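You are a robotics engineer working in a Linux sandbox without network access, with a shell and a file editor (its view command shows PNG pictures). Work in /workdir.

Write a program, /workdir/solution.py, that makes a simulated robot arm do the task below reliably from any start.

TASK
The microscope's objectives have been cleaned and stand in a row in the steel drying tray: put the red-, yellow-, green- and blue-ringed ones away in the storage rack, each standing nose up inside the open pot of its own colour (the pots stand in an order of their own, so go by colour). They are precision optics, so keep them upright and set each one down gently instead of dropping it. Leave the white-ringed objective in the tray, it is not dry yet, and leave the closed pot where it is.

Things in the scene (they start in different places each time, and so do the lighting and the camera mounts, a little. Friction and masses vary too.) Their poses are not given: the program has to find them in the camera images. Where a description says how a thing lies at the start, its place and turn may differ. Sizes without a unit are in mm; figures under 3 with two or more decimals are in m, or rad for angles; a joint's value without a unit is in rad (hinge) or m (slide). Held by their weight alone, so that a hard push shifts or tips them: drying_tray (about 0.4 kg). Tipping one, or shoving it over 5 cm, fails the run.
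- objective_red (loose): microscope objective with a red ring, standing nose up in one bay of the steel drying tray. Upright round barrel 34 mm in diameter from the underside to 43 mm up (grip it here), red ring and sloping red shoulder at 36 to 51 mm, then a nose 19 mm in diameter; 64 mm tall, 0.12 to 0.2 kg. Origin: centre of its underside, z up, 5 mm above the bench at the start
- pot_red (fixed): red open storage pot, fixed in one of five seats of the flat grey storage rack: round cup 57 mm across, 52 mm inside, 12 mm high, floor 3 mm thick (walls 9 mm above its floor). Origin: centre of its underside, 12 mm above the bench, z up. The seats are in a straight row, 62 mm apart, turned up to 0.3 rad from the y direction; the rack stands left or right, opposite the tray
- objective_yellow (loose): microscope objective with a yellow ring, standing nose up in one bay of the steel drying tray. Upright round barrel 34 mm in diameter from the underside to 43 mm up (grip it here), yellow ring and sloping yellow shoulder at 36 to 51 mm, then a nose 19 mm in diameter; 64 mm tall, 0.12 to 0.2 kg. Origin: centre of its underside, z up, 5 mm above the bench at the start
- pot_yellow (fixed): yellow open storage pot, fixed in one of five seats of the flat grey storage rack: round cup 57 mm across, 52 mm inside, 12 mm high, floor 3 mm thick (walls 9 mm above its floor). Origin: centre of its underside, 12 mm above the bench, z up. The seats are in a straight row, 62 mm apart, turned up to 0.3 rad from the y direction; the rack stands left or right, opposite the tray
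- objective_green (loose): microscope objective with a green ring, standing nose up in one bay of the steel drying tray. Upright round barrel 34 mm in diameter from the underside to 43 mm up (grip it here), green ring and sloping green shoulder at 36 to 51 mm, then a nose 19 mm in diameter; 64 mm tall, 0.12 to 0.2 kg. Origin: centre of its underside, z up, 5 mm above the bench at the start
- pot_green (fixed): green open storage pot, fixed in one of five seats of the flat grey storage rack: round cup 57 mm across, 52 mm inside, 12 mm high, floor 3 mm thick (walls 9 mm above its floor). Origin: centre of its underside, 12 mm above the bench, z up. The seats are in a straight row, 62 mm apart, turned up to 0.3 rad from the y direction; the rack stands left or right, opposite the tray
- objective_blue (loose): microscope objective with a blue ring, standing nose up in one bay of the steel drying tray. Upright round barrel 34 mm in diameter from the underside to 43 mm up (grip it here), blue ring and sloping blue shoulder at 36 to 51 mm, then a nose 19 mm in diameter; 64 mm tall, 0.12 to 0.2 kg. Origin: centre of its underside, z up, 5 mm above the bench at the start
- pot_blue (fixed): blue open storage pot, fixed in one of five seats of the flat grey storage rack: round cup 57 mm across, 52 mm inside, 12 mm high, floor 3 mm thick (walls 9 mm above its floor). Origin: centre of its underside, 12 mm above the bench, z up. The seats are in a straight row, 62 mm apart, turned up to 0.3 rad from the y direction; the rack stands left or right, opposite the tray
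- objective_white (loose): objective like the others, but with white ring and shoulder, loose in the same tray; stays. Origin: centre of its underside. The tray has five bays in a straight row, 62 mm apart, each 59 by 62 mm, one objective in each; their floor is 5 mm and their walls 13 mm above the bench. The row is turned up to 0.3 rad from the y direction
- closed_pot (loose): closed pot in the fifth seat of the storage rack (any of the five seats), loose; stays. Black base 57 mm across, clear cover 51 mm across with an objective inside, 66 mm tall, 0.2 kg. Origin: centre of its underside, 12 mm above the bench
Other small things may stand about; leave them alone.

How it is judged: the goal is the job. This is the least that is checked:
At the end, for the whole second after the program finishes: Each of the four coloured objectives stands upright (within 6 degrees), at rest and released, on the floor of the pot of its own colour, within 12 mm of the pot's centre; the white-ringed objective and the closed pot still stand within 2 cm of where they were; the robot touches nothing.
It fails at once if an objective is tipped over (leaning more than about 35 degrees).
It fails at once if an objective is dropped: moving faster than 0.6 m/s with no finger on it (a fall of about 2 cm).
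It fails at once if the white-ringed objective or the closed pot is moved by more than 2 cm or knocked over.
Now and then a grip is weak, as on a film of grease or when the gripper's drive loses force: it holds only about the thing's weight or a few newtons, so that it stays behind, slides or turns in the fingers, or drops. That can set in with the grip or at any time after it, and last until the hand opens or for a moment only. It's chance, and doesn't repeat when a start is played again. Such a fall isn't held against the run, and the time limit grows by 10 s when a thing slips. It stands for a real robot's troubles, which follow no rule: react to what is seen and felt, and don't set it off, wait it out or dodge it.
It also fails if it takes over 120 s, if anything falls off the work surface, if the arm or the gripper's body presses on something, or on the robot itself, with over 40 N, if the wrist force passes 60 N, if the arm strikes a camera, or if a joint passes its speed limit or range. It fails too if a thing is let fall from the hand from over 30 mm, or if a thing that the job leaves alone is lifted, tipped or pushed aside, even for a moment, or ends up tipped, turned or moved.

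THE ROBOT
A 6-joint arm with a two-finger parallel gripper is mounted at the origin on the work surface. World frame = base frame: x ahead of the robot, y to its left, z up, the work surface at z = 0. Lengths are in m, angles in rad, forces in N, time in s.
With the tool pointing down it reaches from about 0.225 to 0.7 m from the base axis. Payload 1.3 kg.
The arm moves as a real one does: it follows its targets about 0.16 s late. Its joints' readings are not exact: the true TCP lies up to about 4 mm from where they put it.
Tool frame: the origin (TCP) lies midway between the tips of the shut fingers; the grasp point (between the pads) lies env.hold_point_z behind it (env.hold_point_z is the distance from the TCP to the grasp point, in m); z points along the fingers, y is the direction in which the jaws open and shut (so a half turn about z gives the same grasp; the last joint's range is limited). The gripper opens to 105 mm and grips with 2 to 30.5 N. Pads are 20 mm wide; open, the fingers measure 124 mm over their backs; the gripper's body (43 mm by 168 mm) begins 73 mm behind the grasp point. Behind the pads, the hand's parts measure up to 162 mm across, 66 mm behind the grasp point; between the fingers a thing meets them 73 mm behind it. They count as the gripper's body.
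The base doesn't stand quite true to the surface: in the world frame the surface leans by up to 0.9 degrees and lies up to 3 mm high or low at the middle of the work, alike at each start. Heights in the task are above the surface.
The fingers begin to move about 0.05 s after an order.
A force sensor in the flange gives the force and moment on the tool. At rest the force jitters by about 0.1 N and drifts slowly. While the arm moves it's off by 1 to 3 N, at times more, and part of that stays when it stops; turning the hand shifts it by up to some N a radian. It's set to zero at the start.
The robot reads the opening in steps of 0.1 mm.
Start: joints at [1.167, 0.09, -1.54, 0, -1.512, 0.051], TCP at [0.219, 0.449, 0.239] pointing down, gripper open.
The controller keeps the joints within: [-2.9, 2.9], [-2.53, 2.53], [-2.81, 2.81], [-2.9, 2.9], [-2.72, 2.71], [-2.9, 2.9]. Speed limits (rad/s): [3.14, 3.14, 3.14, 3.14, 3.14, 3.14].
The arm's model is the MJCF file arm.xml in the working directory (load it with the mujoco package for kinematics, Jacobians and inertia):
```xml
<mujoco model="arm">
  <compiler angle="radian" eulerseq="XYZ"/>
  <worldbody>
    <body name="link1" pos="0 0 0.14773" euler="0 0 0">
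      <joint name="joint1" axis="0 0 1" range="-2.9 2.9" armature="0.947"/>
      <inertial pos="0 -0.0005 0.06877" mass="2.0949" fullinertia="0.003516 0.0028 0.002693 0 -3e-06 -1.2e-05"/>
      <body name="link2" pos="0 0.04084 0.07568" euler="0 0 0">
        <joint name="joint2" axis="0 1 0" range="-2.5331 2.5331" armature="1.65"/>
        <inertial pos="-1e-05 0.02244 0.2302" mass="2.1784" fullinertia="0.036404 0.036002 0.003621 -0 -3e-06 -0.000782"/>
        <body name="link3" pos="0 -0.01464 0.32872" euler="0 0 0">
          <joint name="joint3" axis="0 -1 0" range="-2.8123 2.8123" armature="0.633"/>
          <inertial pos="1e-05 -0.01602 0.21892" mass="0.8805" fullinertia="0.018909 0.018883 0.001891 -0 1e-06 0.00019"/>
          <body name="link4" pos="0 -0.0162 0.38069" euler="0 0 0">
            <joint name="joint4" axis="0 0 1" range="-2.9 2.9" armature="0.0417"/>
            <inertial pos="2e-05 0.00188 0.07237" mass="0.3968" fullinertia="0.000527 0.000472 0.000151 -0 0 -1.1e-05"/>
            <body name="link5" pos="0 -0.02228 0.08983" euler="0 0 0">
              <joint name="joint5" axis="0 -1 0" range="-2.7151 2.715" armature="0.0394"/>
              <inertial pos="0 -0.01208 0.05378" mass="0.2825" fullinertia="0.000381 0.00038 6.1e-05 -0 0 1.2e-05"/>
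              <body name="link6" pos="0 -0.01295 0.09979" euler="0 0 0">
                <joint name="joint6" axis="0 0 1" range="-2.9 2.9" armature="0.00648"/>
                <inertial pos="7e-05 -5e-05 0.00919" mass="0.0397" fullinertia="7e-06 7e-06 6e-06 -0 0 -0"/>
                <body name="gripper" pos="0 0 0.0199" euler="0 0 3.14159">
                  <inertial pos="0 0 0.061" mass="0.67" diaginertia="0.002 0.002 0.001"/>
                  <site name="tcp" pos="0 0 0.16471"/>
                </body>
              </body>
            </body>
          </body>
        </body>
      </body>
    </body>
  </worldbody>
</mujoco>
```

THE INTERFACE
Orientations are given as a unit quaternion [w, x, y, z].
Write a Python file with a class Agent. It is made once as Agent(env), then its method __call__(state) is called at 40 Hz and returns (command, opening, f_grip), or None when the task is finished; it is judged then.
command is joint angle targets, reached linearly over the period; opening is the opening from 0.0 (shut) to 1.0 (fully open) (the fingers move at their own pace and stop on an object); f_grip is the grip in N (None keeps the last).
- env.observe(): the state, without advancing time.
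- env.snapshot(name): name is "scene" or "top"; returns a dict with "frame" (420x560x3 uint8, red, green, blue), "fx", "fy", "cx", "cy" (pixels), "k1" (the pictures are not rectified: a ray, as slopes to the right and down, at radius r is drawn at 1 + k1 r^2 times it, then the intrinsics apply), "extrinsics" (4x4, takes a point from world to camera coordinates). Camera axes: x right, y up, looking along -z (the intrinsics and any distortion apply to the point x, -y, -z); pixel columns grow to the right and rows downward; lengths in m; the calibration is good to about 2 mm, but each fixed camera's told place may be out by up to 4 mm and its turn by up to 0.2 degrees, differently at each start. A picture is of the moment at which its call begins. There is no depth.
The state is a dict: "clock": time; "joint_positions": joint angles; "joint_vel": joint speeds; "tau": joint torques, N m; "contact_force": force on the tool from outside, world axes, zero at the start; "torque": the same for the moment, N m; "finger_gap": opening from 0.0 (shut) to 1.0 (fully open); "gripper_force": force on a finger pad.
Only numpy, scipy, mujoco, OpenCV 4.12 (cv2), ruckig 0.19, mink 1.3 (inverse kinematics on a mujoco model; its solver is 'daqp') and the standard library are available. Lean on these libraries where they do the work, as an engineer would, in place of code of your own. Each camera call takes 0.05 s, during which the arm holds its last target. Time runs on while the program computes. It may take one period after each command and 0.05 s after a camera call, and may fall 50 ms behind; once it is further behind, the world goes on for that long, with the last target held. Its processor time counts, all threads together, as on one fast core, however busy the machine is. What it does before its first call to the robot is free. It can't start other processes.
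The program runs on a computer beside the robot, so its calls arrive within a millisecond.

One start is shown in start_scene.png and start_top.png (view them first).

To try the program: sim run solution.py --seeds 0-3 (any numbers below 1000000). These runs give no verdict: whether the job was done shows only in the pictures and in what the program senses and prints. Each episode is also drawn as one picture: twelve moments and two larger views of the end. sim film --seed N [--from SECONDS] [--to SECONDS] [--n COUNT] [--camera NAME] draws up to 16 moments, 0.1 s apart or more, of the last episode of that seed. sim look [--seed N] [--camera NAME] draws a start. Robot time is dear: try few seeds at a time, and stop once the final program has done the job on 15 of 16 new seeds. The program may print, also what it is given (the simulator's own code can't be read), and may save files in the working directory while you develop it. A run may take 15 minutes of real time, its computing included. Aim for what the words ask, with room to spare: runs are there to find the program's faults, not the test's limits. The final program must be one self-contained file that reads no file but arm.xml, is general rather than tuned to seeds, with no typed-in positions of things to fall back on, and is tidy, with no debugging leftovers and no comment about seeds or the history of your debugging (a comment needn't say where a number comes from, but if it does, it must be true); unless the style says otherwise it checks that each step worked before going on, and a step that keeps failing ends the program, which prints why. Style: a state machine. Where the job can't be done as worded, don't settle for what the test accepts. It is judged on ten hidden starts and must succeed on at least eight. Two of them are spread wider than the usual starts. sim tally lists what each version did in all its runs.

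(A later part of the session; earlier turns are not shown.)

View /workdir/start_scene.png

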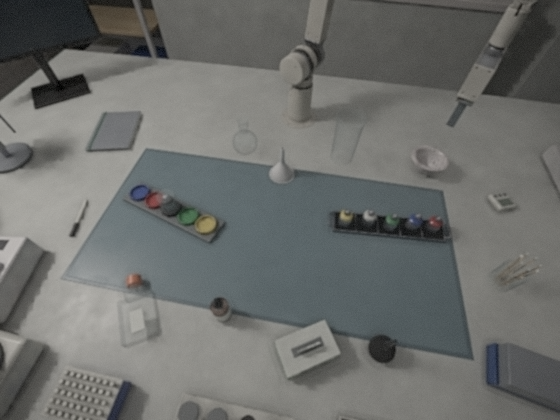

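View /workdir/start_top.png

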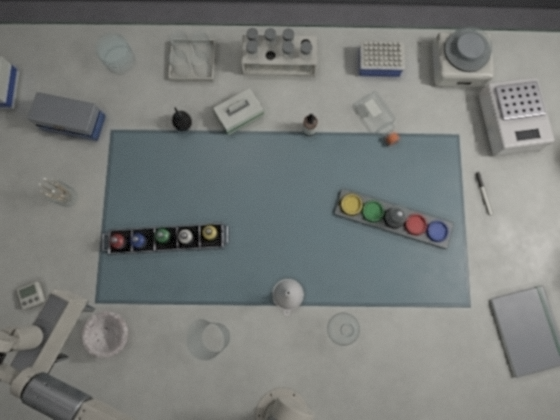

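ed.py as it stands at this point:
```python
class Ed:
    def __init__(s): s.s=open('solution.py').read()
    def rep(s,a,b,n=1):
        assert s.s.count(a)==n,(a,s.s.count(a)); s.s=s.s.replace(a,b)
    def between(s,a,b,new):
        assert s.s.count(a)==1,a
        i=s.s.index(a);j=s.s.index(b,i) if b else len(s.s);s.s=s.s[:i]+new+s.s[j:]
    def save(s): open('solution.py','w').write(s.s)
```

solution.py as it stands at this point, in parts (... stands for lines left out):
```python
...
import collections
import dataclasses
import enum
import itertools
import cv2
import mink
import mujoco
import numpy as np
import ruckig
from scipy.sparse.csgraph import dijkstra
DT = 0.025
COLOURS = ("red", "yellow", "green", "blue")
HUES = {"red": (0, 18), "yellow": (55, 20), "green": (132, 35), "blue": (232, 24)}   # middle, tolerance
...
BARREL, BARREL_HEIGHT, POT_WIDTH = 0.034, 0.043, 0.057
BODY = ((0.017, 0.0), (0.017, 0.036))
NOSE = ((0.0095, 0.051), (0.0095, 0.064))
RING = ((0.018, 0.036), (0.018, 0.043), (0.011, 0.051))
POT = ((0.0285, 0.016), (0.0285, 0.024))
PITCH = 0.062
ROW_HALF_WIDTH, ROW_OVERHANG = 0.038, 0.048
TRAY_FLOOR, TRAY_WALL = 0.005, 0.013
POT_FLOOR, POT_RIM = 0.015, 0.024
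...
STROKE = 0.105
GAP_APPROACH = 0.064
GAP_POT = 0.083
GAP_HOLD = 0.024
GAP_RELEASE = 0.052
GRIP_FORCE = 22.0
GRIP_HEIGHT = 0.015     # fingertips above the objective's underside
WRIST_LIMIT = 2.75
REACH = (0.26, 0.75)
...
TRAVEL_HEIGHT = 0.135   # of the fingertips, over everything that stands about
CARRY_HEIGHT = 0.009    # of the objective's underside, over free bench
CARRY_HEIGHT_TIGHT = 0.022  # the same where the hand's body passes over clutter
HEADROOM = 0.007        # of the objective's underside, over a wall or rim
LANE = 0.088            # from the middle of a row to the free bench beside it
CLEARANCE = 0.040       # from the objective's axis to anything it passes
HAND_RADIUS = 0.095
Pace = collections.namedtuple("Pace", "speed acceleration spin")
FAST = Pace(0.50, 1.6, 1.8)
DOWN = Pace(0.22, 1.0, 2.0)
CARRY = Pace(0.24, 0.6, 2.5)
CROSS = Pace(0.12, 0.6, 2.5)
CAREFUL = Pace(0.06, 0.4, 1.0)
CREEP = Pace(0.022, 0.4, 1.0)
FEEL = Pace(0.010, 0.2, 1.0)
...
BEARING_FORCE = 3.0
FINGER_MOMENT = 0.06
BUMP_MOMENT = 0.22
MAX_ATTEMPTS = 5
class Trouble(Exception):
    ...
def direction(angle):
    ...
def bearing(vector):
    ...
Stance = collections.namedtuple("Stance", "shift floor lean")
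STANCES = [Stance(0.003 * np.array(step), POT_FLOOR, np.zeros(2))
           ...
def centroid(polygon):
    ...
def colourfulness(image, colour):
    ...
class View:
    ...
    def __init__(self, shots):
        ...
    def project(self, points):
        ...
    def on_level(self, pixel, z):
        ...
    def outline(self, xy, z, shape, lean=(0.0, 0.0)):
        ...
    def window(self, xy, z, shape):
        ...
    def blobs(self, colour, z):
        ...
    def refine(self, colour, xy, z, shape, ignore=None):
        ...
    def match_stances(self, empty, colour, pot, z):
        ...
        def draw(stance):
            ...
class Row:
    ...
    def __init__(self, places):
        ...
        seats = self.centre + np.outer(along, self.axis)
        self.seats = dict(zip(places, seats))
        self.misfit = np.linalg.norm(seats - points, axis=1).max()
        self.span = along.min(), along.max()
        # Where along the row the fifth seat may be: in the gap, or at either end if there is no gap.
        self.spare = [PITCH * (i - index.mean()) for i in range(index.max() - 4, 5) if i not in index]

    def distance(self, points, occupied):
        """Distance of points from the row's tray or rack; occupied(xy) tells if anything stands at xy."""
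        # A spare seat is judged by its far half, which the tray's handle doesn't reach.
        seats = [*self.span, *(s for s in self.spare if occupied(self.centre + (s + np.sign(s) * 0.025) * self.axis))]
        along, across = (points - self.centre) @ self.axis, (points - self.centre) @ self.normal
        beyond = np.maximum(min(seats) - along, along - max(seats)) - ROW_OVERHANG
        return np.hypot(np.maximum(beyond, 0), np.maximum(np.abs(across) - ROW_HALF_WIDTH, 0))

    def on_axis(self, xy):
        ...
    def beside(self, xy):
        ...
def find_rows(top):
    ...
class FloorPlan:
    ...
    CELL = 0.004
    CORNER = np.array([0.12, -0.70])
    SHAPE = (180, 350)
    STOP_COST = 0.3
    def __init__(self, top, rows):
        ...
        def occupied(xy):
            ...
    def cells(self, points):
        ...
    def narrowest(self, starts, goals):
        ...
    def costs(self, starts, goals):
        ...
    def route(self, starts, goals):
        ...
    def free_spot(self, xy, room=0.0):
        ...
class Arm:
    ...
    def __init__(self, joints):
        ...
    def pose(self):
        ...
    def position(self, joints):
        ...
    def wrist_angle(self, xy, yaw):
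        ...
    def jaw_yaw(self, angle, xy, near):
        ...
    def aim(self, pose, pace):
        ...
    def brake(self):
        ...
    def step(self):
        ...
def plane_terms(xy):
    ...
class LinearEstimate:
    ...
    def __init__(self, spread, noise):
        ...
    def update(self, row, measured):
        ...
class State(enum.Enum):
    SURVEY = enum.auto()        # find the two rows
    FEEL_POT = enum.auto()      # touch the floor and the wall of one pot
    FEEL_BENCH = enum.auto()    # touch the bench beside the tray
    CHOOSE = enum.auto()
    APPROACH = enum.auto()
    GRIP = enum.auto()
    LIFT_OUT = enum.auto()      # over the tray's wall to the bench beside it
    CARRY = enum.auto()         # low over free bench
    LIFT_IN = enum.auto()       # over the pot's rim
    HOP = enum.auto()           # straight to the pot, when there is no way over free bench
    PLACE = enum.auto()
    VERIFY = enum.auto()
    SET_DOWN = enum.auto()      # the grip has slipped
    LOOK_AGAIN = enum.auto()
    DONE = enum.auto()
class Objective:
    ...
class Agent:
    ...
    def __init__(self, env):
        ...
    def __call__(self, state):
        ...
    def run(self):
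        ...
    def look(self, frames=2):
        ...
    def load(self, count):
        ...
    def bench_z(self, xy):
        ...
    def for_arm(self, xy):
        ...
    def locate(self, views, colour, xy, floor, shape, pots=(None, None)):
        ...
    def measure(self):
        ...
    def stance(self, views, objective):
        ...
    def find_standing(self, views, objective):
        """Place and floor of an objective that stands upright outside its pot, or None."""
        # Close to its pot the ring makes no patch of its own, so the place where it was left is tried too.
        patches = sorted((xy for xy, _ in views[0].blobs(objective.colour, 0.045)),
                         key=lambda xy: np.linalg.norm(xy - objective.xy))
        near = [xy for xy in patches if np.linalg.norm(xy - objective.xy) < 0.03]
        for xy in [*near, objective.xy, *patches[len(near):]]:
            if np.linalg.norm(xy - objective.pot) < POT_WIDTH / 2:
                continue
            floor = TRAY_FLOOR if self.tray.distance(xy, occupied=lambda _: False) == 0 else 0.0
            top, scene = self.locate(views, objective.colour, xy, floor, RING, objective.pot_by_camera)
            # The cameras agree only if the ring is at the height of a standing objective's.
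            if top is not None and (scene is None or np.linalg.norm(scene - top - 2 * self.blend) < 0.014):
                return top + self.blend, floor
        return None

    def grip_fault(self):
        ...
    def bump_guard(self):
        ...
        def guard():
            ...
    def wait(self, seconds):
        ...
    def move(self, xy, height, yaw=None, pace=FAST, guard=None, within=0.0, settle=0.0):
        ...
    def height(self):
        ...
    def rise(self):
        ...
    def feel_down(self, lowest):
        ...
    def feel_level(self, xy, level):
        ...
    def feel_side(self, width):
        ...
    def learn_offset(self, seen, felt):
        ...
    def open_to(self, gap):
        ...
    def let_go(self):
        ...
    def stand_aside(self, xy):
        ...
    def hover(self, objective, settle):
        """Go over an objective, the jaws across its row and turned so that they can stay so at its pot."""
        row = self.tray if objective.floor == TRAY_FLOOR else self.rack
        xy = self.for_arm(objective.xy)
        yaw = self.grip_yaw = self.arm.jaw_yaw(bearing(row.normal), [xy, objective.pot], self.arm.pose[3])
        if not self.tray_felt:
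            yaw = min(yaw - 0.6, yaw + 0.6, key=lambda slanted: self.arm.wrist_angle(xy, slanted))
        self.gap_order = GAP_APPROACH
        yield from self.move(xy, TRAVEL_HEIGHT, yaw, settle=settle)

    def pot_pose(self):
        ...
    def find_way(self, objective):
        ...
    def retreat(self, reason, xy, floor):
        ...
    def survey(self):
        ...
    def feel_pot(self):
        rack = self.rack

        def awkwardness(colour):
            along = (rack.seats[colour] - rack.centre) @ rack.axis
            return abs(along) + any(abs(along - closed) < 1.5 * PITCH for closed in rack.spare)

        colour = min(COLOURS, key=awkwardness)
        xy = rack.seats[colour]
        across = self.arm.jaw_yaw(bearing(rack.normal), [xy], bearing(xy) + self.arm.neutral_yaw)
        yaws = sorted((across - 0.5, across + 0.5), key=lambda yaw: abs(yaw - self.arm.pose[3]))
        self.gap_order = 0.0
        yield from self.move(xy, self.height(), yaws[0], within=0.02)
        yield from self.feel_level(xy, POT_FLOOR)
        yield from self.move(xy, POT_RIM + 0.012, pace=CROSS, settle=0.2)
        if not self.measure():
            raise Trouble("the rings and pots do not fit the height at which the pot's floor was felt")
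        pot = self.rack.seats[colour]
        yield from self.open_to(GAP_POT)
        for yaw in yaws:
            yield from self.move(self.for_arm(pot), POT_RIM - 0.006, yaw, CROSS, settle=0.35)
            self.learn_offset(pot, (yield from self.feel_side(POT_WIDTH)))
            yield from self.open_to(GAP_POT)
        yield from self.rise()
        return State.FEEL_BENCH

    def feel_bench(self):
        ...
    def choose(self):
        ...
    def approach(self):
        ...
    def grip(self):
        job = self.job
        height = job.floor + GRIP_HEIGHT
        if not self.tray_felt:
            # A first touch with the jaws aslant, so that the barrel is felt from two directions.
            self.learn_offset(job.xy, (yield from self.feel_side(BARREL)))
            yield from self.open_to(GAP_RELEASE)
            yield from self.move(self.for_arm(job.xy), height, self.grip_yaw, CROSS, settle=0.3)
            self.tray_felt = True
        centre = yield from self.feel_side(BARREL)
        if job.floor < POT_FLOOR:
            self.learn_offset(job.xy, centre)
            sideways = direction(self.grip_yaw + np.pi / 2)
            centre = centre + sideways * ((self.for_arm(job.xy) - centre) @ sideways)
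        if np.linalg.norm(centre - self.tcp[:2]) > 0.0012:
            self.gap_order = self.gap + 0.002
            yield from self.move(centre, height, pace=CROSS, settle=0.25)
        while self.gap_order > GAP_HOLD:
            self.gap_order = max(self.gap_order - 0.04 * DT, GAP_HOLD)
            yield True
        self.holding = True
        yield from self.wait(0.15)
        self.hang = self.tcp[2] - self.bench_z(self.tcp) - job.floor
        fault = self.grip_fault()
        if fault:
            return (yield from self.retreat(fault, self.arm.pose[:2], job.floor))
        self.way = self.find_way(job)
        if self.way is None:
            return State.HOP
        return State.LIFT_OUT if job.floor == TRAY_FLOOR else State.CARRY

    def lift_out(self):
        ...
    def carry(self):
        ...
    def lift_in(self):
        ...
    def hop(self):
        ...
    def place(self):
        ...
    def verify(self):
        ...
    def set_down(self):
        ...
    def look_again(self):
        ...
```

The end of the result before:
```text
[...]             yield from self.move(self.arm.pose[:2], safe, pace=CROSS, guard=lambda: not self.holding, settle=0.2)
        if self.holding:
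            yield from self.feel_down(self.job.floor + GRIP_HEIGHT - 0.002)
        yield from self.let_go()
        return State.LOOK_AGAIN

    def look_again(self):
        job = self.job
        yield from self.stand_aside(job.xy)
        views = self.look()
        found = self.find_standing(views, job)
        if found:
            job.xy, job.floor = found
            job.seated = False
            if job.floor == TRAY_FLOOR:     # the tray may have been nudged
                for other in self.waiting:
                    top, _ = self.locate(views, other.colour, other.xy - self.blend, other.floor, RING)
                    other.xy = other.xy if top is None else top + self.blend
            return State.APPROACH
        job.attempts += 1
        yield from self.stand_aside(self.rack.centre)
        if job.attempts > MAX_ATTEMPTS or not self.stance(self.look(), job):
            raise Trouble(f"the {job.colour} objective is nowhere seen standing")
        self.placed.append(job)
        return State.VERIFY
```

```bash
cd /workdir; python - <<'E'
from ed import Ed
e=Ed();rep,between=e.rep,e.between
between('''        """Go over an objective, the jaws''',"        if not self.tray_felt:\n            yaw = min",'''        """Go over an objective: the jaws across the row that it is in, or along the row that it is next to."""
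        row = min(self.tray, self.rack, key=lambda row: row.distance(objective.xy))
        jaws = row.normal if objective.floor > 0 else row.axis
        xy = self.for_arm(objective.xy)
        yaw = self.grip_yaw = self.arm.jaw_yaw(bearing(jaws), [xy, objective.pot], self.arm.pose[3])
''')
rep("def distance(self, points, occupied):","def distance(self, points, occupied=lambda xy: False):")
rep("self.tray.distance(xy, occupied=lambda _: False)","self.tray.distance(xy)")
rep('''        if not self.measure():
            raise Trouble("the rings and pots do not fit the height at which the pot's floor was felt")
''','''        self.measure()      # better now that the height is known; the first result stands if it fails
''')
e.save()
E
cat > ends.py <<'E'
import sys,glob,cv2,numpy as np,os
T=[]
for s in sys.argv[1:]:
    f=max(glob.glob(f'pics/film_*_{s}.png'),key=os.path.getmtime);im=cv2.imread(f)[675:]
    t=cv2.resize(np.hstack([im[130:340,90:530],im[130:340,680:1120]]),None,fx=1.8,fy=1.8,interpolation=2);t=cv2.convertScaleAbs(t,alpha=1.25)
    cv2.putText(t,s,(5,25),0,.9,(0,255,255),2);T.append(t)
cv2.imwrite('pics/ends.png',np.vstack(T))
E
sim run solution.py --seeds 200-203; python ends.py 200 201 202 203
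```

View /workdir/pics/ends.png

```text
seed 200: ran (84.43 s, 0.58 s of it while the program computed)
  peaks (forces smoothed over 0.04 s; joint_speed as a share of its limit): {'wrist_N': 11.18, 'joint_speed': 0.8}
  printed:
    All four objectives stand in their pots.
seed 201: ran (105.34 s, 0.52 s of it while the program computed)
  peaks (forces smoothed over 0.04 s; joint_speed as a share of its limit): {'wrist_N': 9.99, 'joint_speed': 0.8}
  printed:
    Setting the yellow objective down: the grip is down to 16.5 N.
    Setting the blue objective down: the grip is down to 12.9 N.
    All four objectives stand in their pots.
seed 202: ran (97.52 s, 0.54 s of it while the program computed)
  peaks (forces smoothed over 0.04 s; joint_speed as a share of its limit): {'wrist_N': 8.88, 'joint_speed': 0.79}
  printed:
    Setting the green objective down: the grip is down to 7.8 N.
    All four objectives stand in their pots.
seed 203: ran (82.42 s, 0.49 s of it while the program computed)
  peaks (forces smoothed over 0.04 s; joint_speed as a share of its limit): {'wrist_N': 9.04, 'joint_speed': 0.8}
  printed:
    All four objectives stand in their pots.
seed 200 drawn, picture: /workdir/pics/film_27_200.png
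seed 201 drawn, picture: /workdir/pics/film_27_201.png
seed 202 drawn, picture: /workdir/pics/film_27_202.png
seed 203 drawn, picture: /workdir/pics/film_27_203.png
4 run
```

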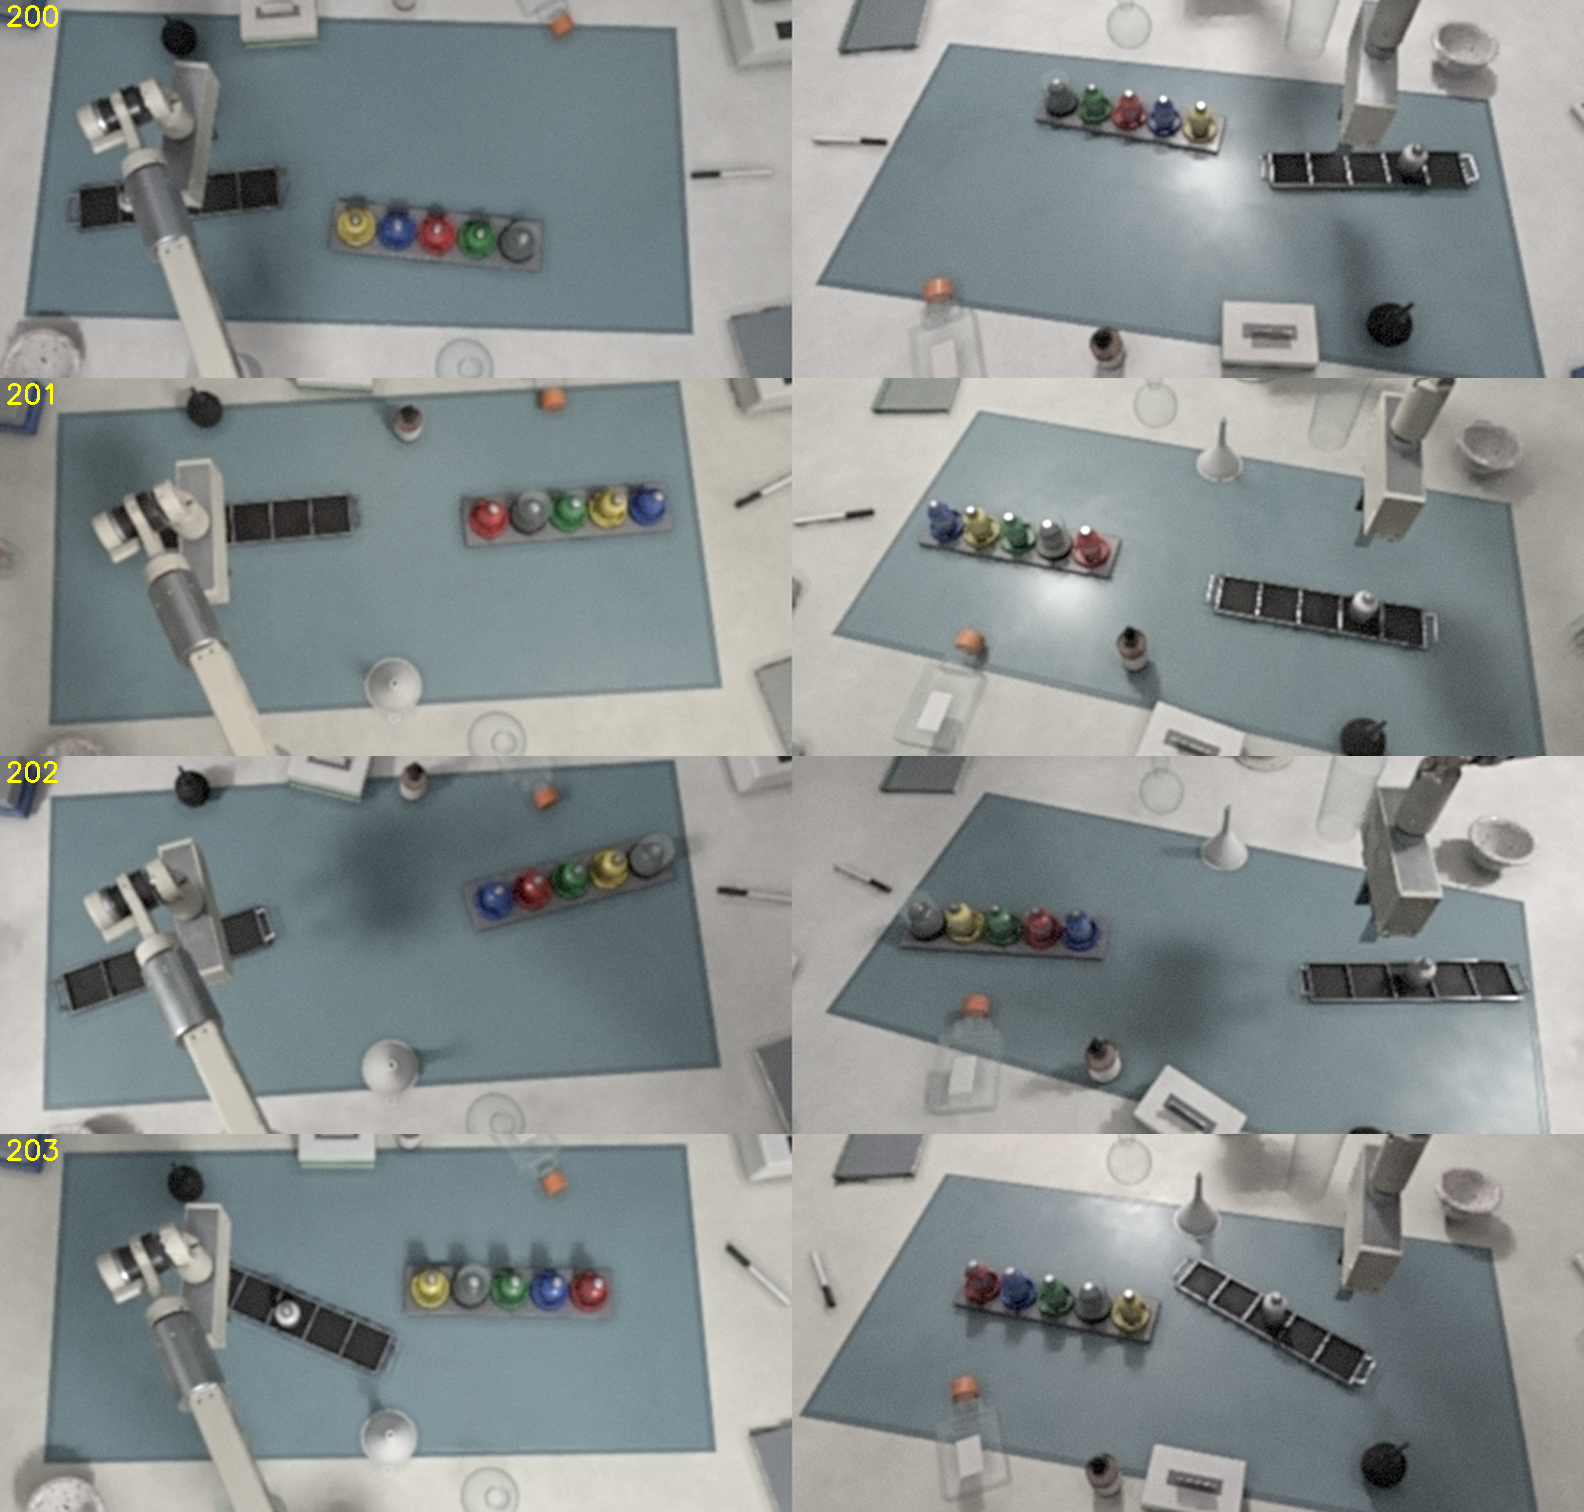

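```bash
cd /workdir; sim run solution.py --seeds 204-209 | grep -v drawn; python ends.py 204 205 206; cp pics/ends.png pics/ends_a.png; python ends.py 207 208 209
```

View /workdir/pics/ends_a.png

View /workdir/pics/ends.png

```text
seed 204: ran (93.55 s, 0.45 s of it while the program computed)
  peaks (forces smoothed over 0.04 s; joint_speed as a share of its limit): {'wrist_N': 8.21, 'joint_speed': 0.8}
  printed:
    Setting the yellow objective down: the grip is down to 11.8 N.
    All four objectives stand in their pots.
seed 205: ran (75.53 s, 0.42 s of it while the program computed)
  peaks (forces smoothed over 0.04 s; joint_speed as a share of its limit): {'wrist_N': 10.12, 'joint_speed': 0.73}
  printed:
    All four objectives stand in their pots.
seed 206: ran (93.06 s, 0.43 s of it while the program computed)
  peaks (forces smoothed over 0.04 s; joint_speed as a share of its limit): {'wrist_N': 10.46, 'joint_speed': 0.8}
  printed:
    Setting the red objective down: the grip is down to 13.8 N.
    All four objectives stand in their pots.
seed 207: ran (86.08 s, 0.38 s of it while the program computed)
  peaks (forces smoothed over 0.04 s; joint_speed as a share of its limit): {'wrist_N': 10.09, 'joint_speed': 0.8}
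  printed:
    All four objectives stand in their pots.
seed 208: ran (101.6 s, 0.5 s of it while the program computed)
  peaks (forces smoothed over 0.04 s; joint_speed as a share of its limit): {'wrist_N': 9.63, 'joint_speed': 0.8}
  printed:
    Setting the blue objective down: the grip is down to 11.9 N.
    All four objectives stand in their pots.
seed 209: ran (88.62 s, 0.34 s of it while the program computed)
  peaks (forces smoothed over 0.04 s; joint_speed as a share of its limit): {'wrist_N': 9.8, 'joint_speed': 0.8}
  printed:
    All four objectives stand in their pots.
6 run
```

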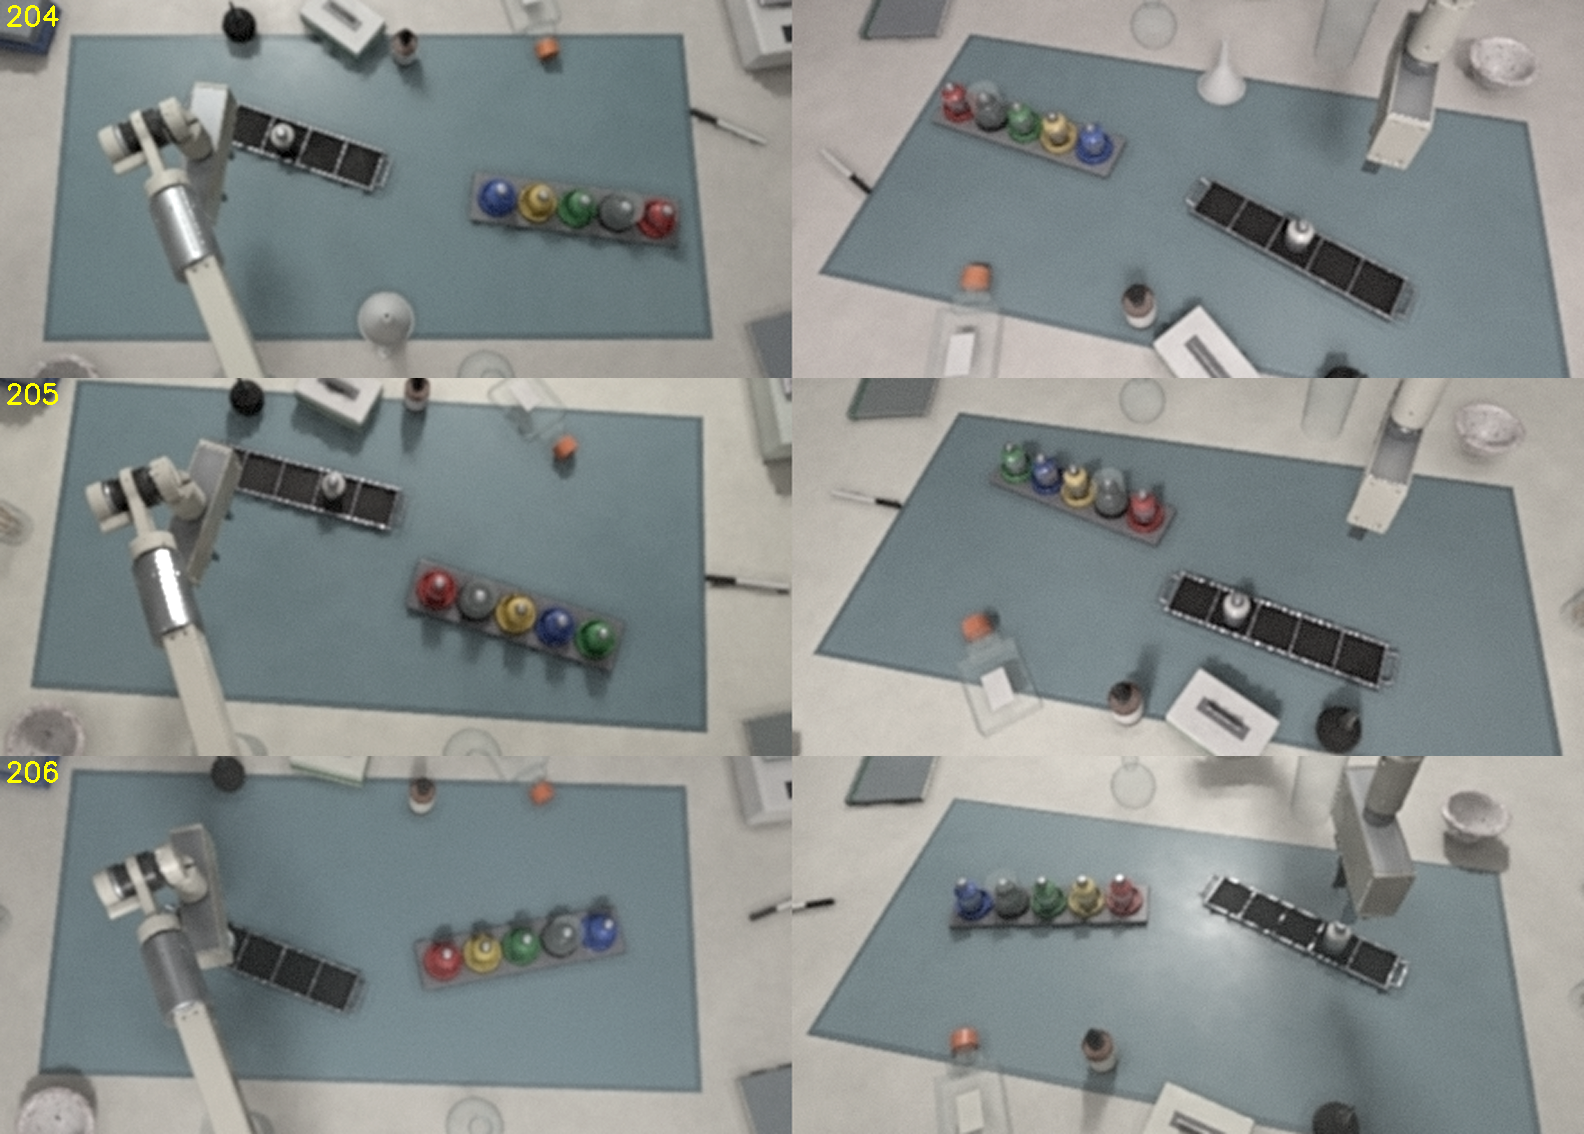

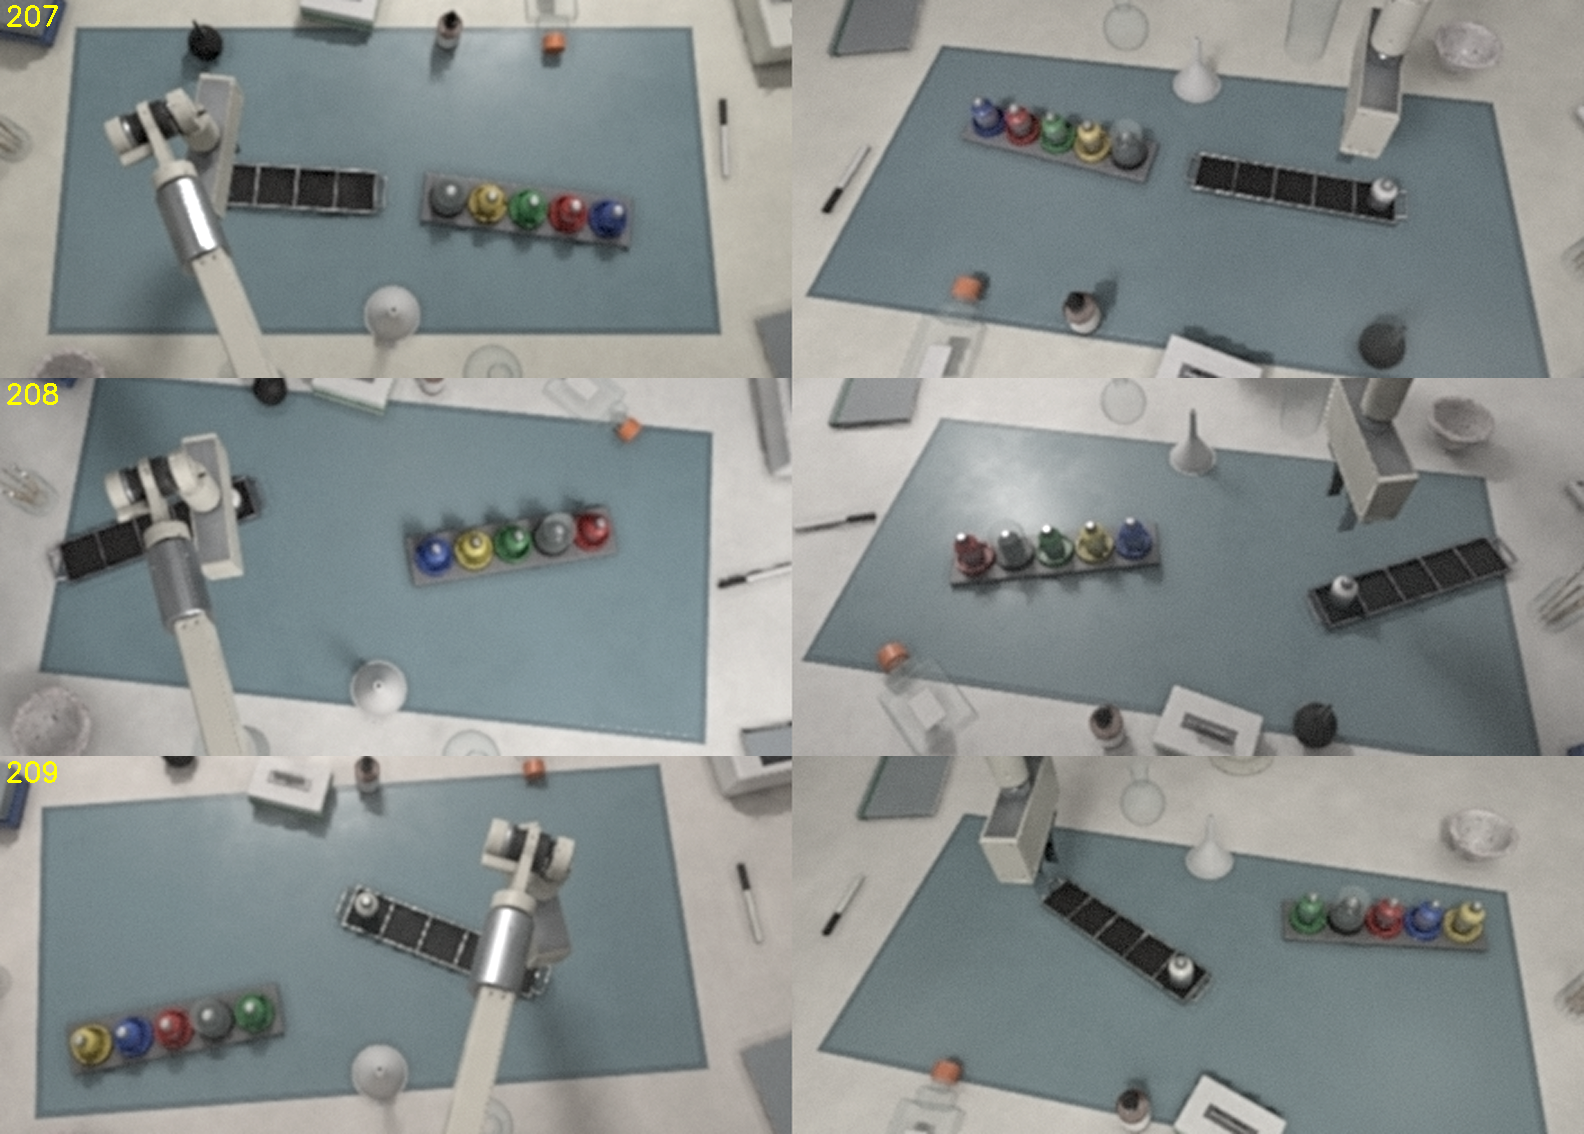

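```bash
cd /workdir; sim run solution.py --seeds 210-215 | grep -v drawn; python ends.py 210 211 212; cp pics/ends.png pics/ends_a.png; python ends.py 213 214 215; sim tally
```

View /workdir/pics/ends_a.png

View /workdir/pics/ends.png

```text
seed 210: ran (86.14 s, 0.49 s of it while the program computed)
  peaks (forces smoothed over 0.04 s; joint_speed as a share of its limit): {'wrist_N': 8.53, 'joint_speed': 0.8}
  printed:
    All four objectives stand in their pots.
seed 211: ran (86.65 s, 0.5 s of it while the program computed)
  peaks (forces smoothed over 0.04 s; joint_speed as a share of its limit): {'wrist_N': 12.38, 'joint_speed': 0.8}
  printed:
    All four objectives stand in their pots.
seed 212: ran (89.28 s, 0.47 s of it while the program computed)
  peaks (forces smoothed over 0.04 s; joint_speed as a share of its limit): {'wrist_N': 9.63, 'joint_speed': 0.8}
  printed:
    All four objectives stand in their pots.
seed 213: ran (77.68 s, 0.45 s of it while the program computed)
  peaks (forces smoothed over 0.04 s; joint_speed as a share of its limit): {'wrist_N': 8.81, 'joint_speed': 0.8}
  printed:
    All four objectives stand in their pots.
seed 214: ran (84.22 s, 0.32 s of it while the program computed)
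  peaks (forces smoothed over 0.04 s; joint_speed as a share of its limit): {'wrist_N': 8.49, 'joint_speed': 0.8}
  printed:
    All four objectives stand in their pots.
seed 215: ran (86.13 s, 0.57 s of it while the program computed)
  peaks (forces smoothed over 0.04 s; joint_speed as a share of its limit): {'wrist_N': 9.62, 'joint_speed': 0.8}
  printed:
    All four objectives stand in their pots.
6 run
version 1, grab.py: 2 runs, on seeds 0-1; peak wrist force 0 N, highest fall 0 mm, largest shift of a thing to be left alone 0 mm
version 2, dev.py: 3 runs, on seeds 0-1; peak wrist force 10 N, highest fall 0 mm, largest shift of a thing to be left alone 26 mm
version 3, dev.py: 3 runs, on seeds 2-4; peak wrist force 12 N, highest fall 0 mm, largest shift of a thing to be left alone 4 mm
version 4, dev.py: 12 runs, on seeds 3-10,114,129,134; peak wrist force 14 N, highest fall 0 mm, largest shift of a thing to be left alone 1 mm
version 5, inj1.py: 1 runs, on seeds 10; peak wrist force 10 N, highest fall 15 mm, largest shift of a thing to be left alone 1 mm
version 6, inj2.py: 1 runs, on seeds 11; peak wrist force 11 N, highest fall 1 mm, largest shift of a thing to be left alone 1 mm
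version 7, inj1.py: 1 runs, on seeds 149; peak wrist force 9 N, highest fall 16 mm, largest shift of a thing to be left alone 3 mm
version 8, solution.py as it stands: 16 runs, on seeds 200-215; peak wrist force 12 N, highest fall 0 mm, largest shift of a thing to be left alone 1 mm
```

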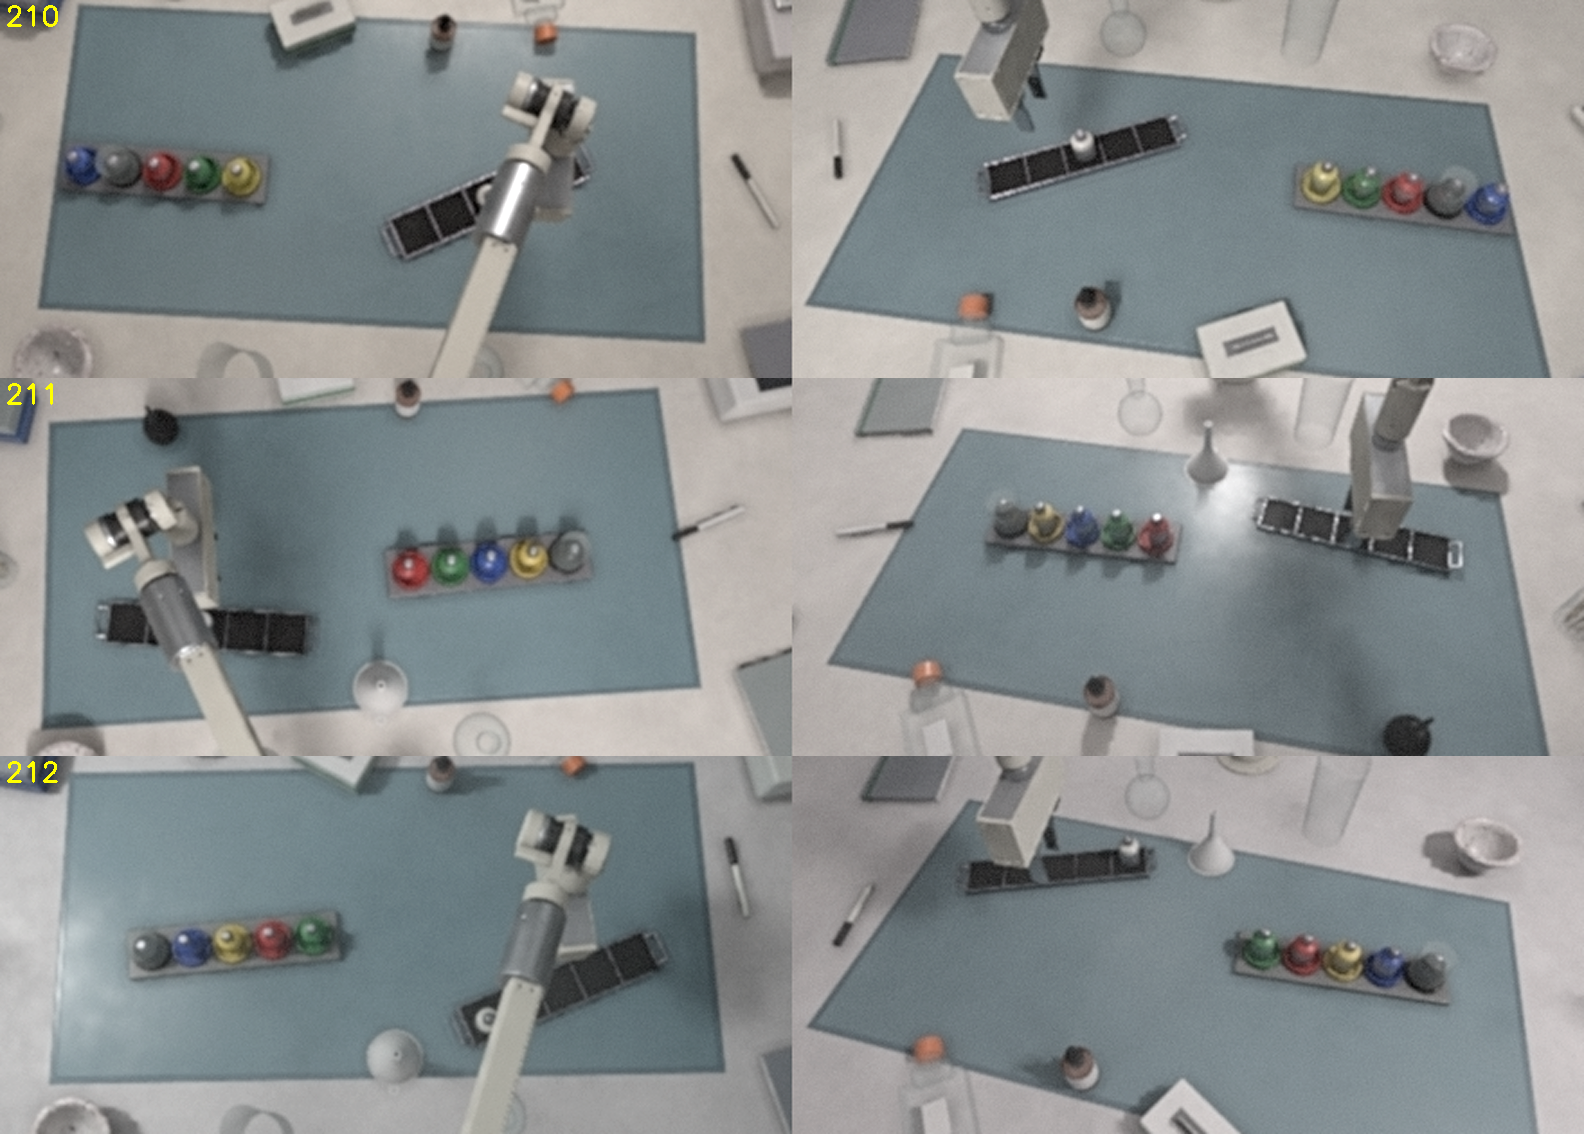

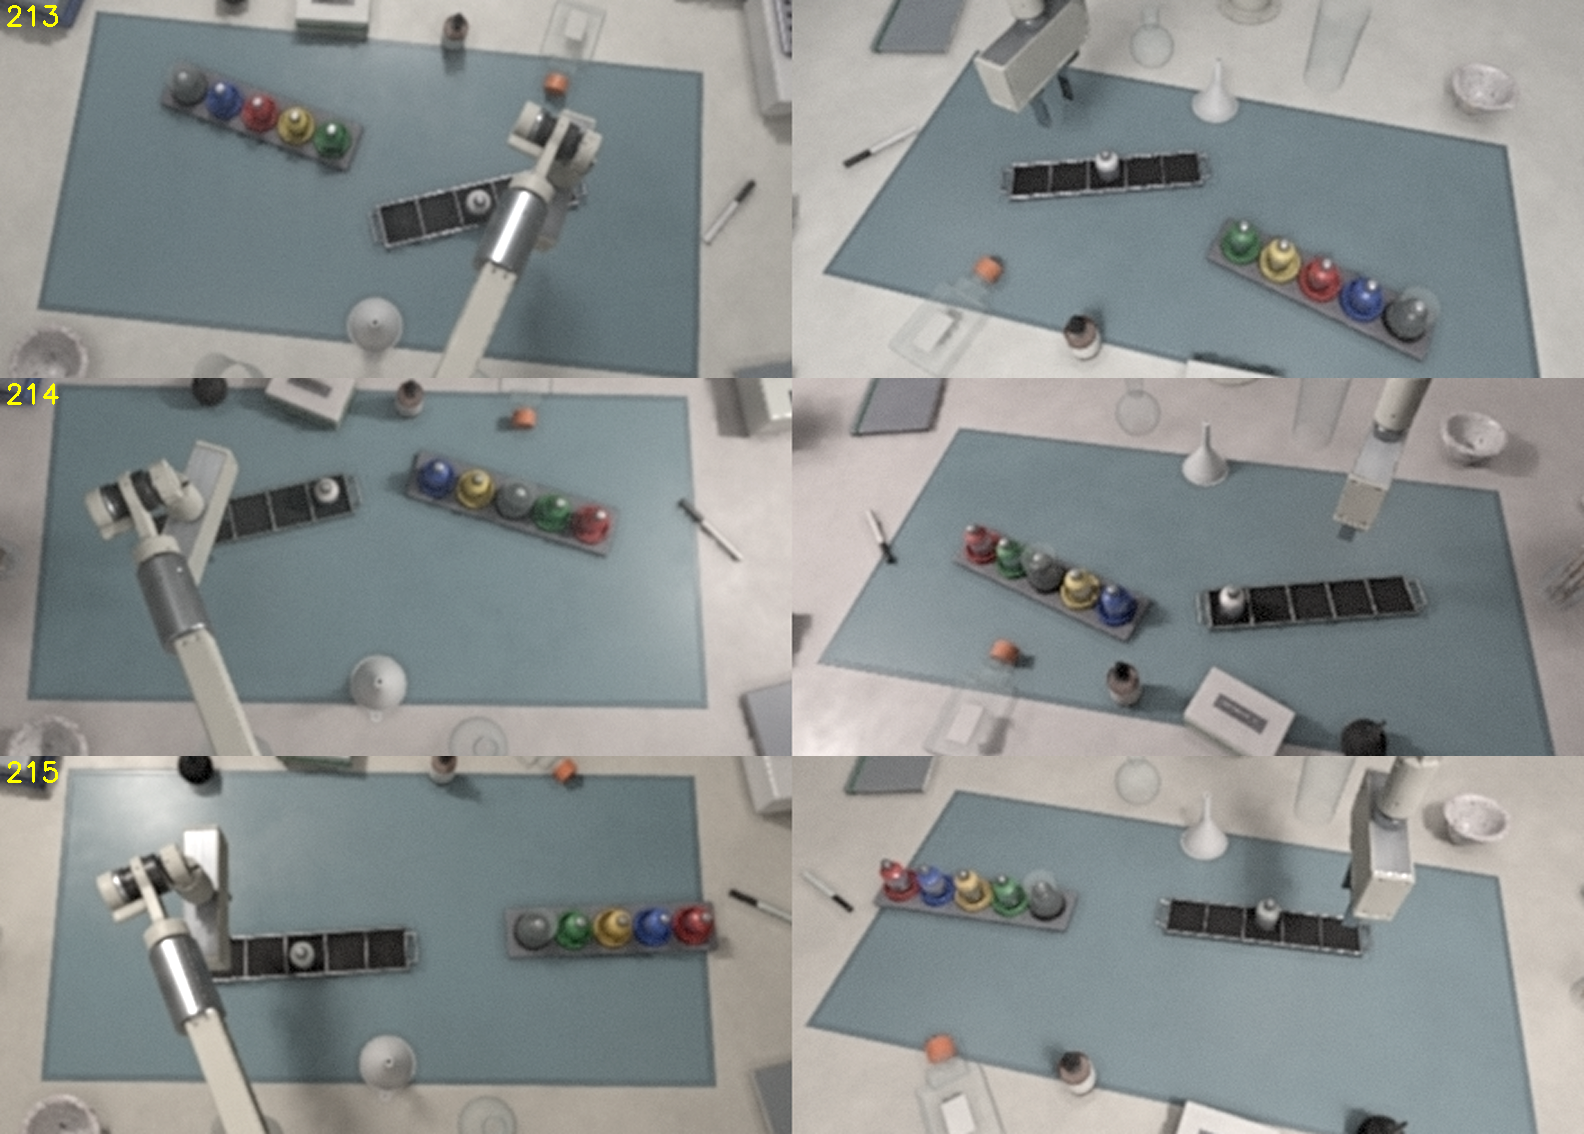

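```bash
cd /workdir; grep -n -e 'print(' -e 'open(' -e seed -e from_xml solution.py; wc -l solution.py; mkdir -p dev && mv grab.py dev.py inj*.py ed.py ends.py lk.py p.py p?.py pl.py q.py sh.py v.py chk*.py data old looks dev/; rm -rf __pycache__; ls
```

```text
351:        self.model = mujoco.MjModel.from_xml_path("arm.xml")
502:            print("All four objectives stand in their pots.")
504:            print(f"Stopped in state {self.state.name}: {trouble}.")
714:        print(f"Setting the {self.job.colour} objective down: {reason}.")
786:            print(f"The fingers met something on the way down to the {job.colour} objective.")
906:            print(f"The {job.colour} objective is not in its pot.")
909:        print(f"The {job.colour} objective leans on the rim of its pot.")
942 solution.py
arm.xml
dev
pics
solution.py
start_scene.png
start_top.png
mv: cannot stat 'pl.py': No such file or directory
```

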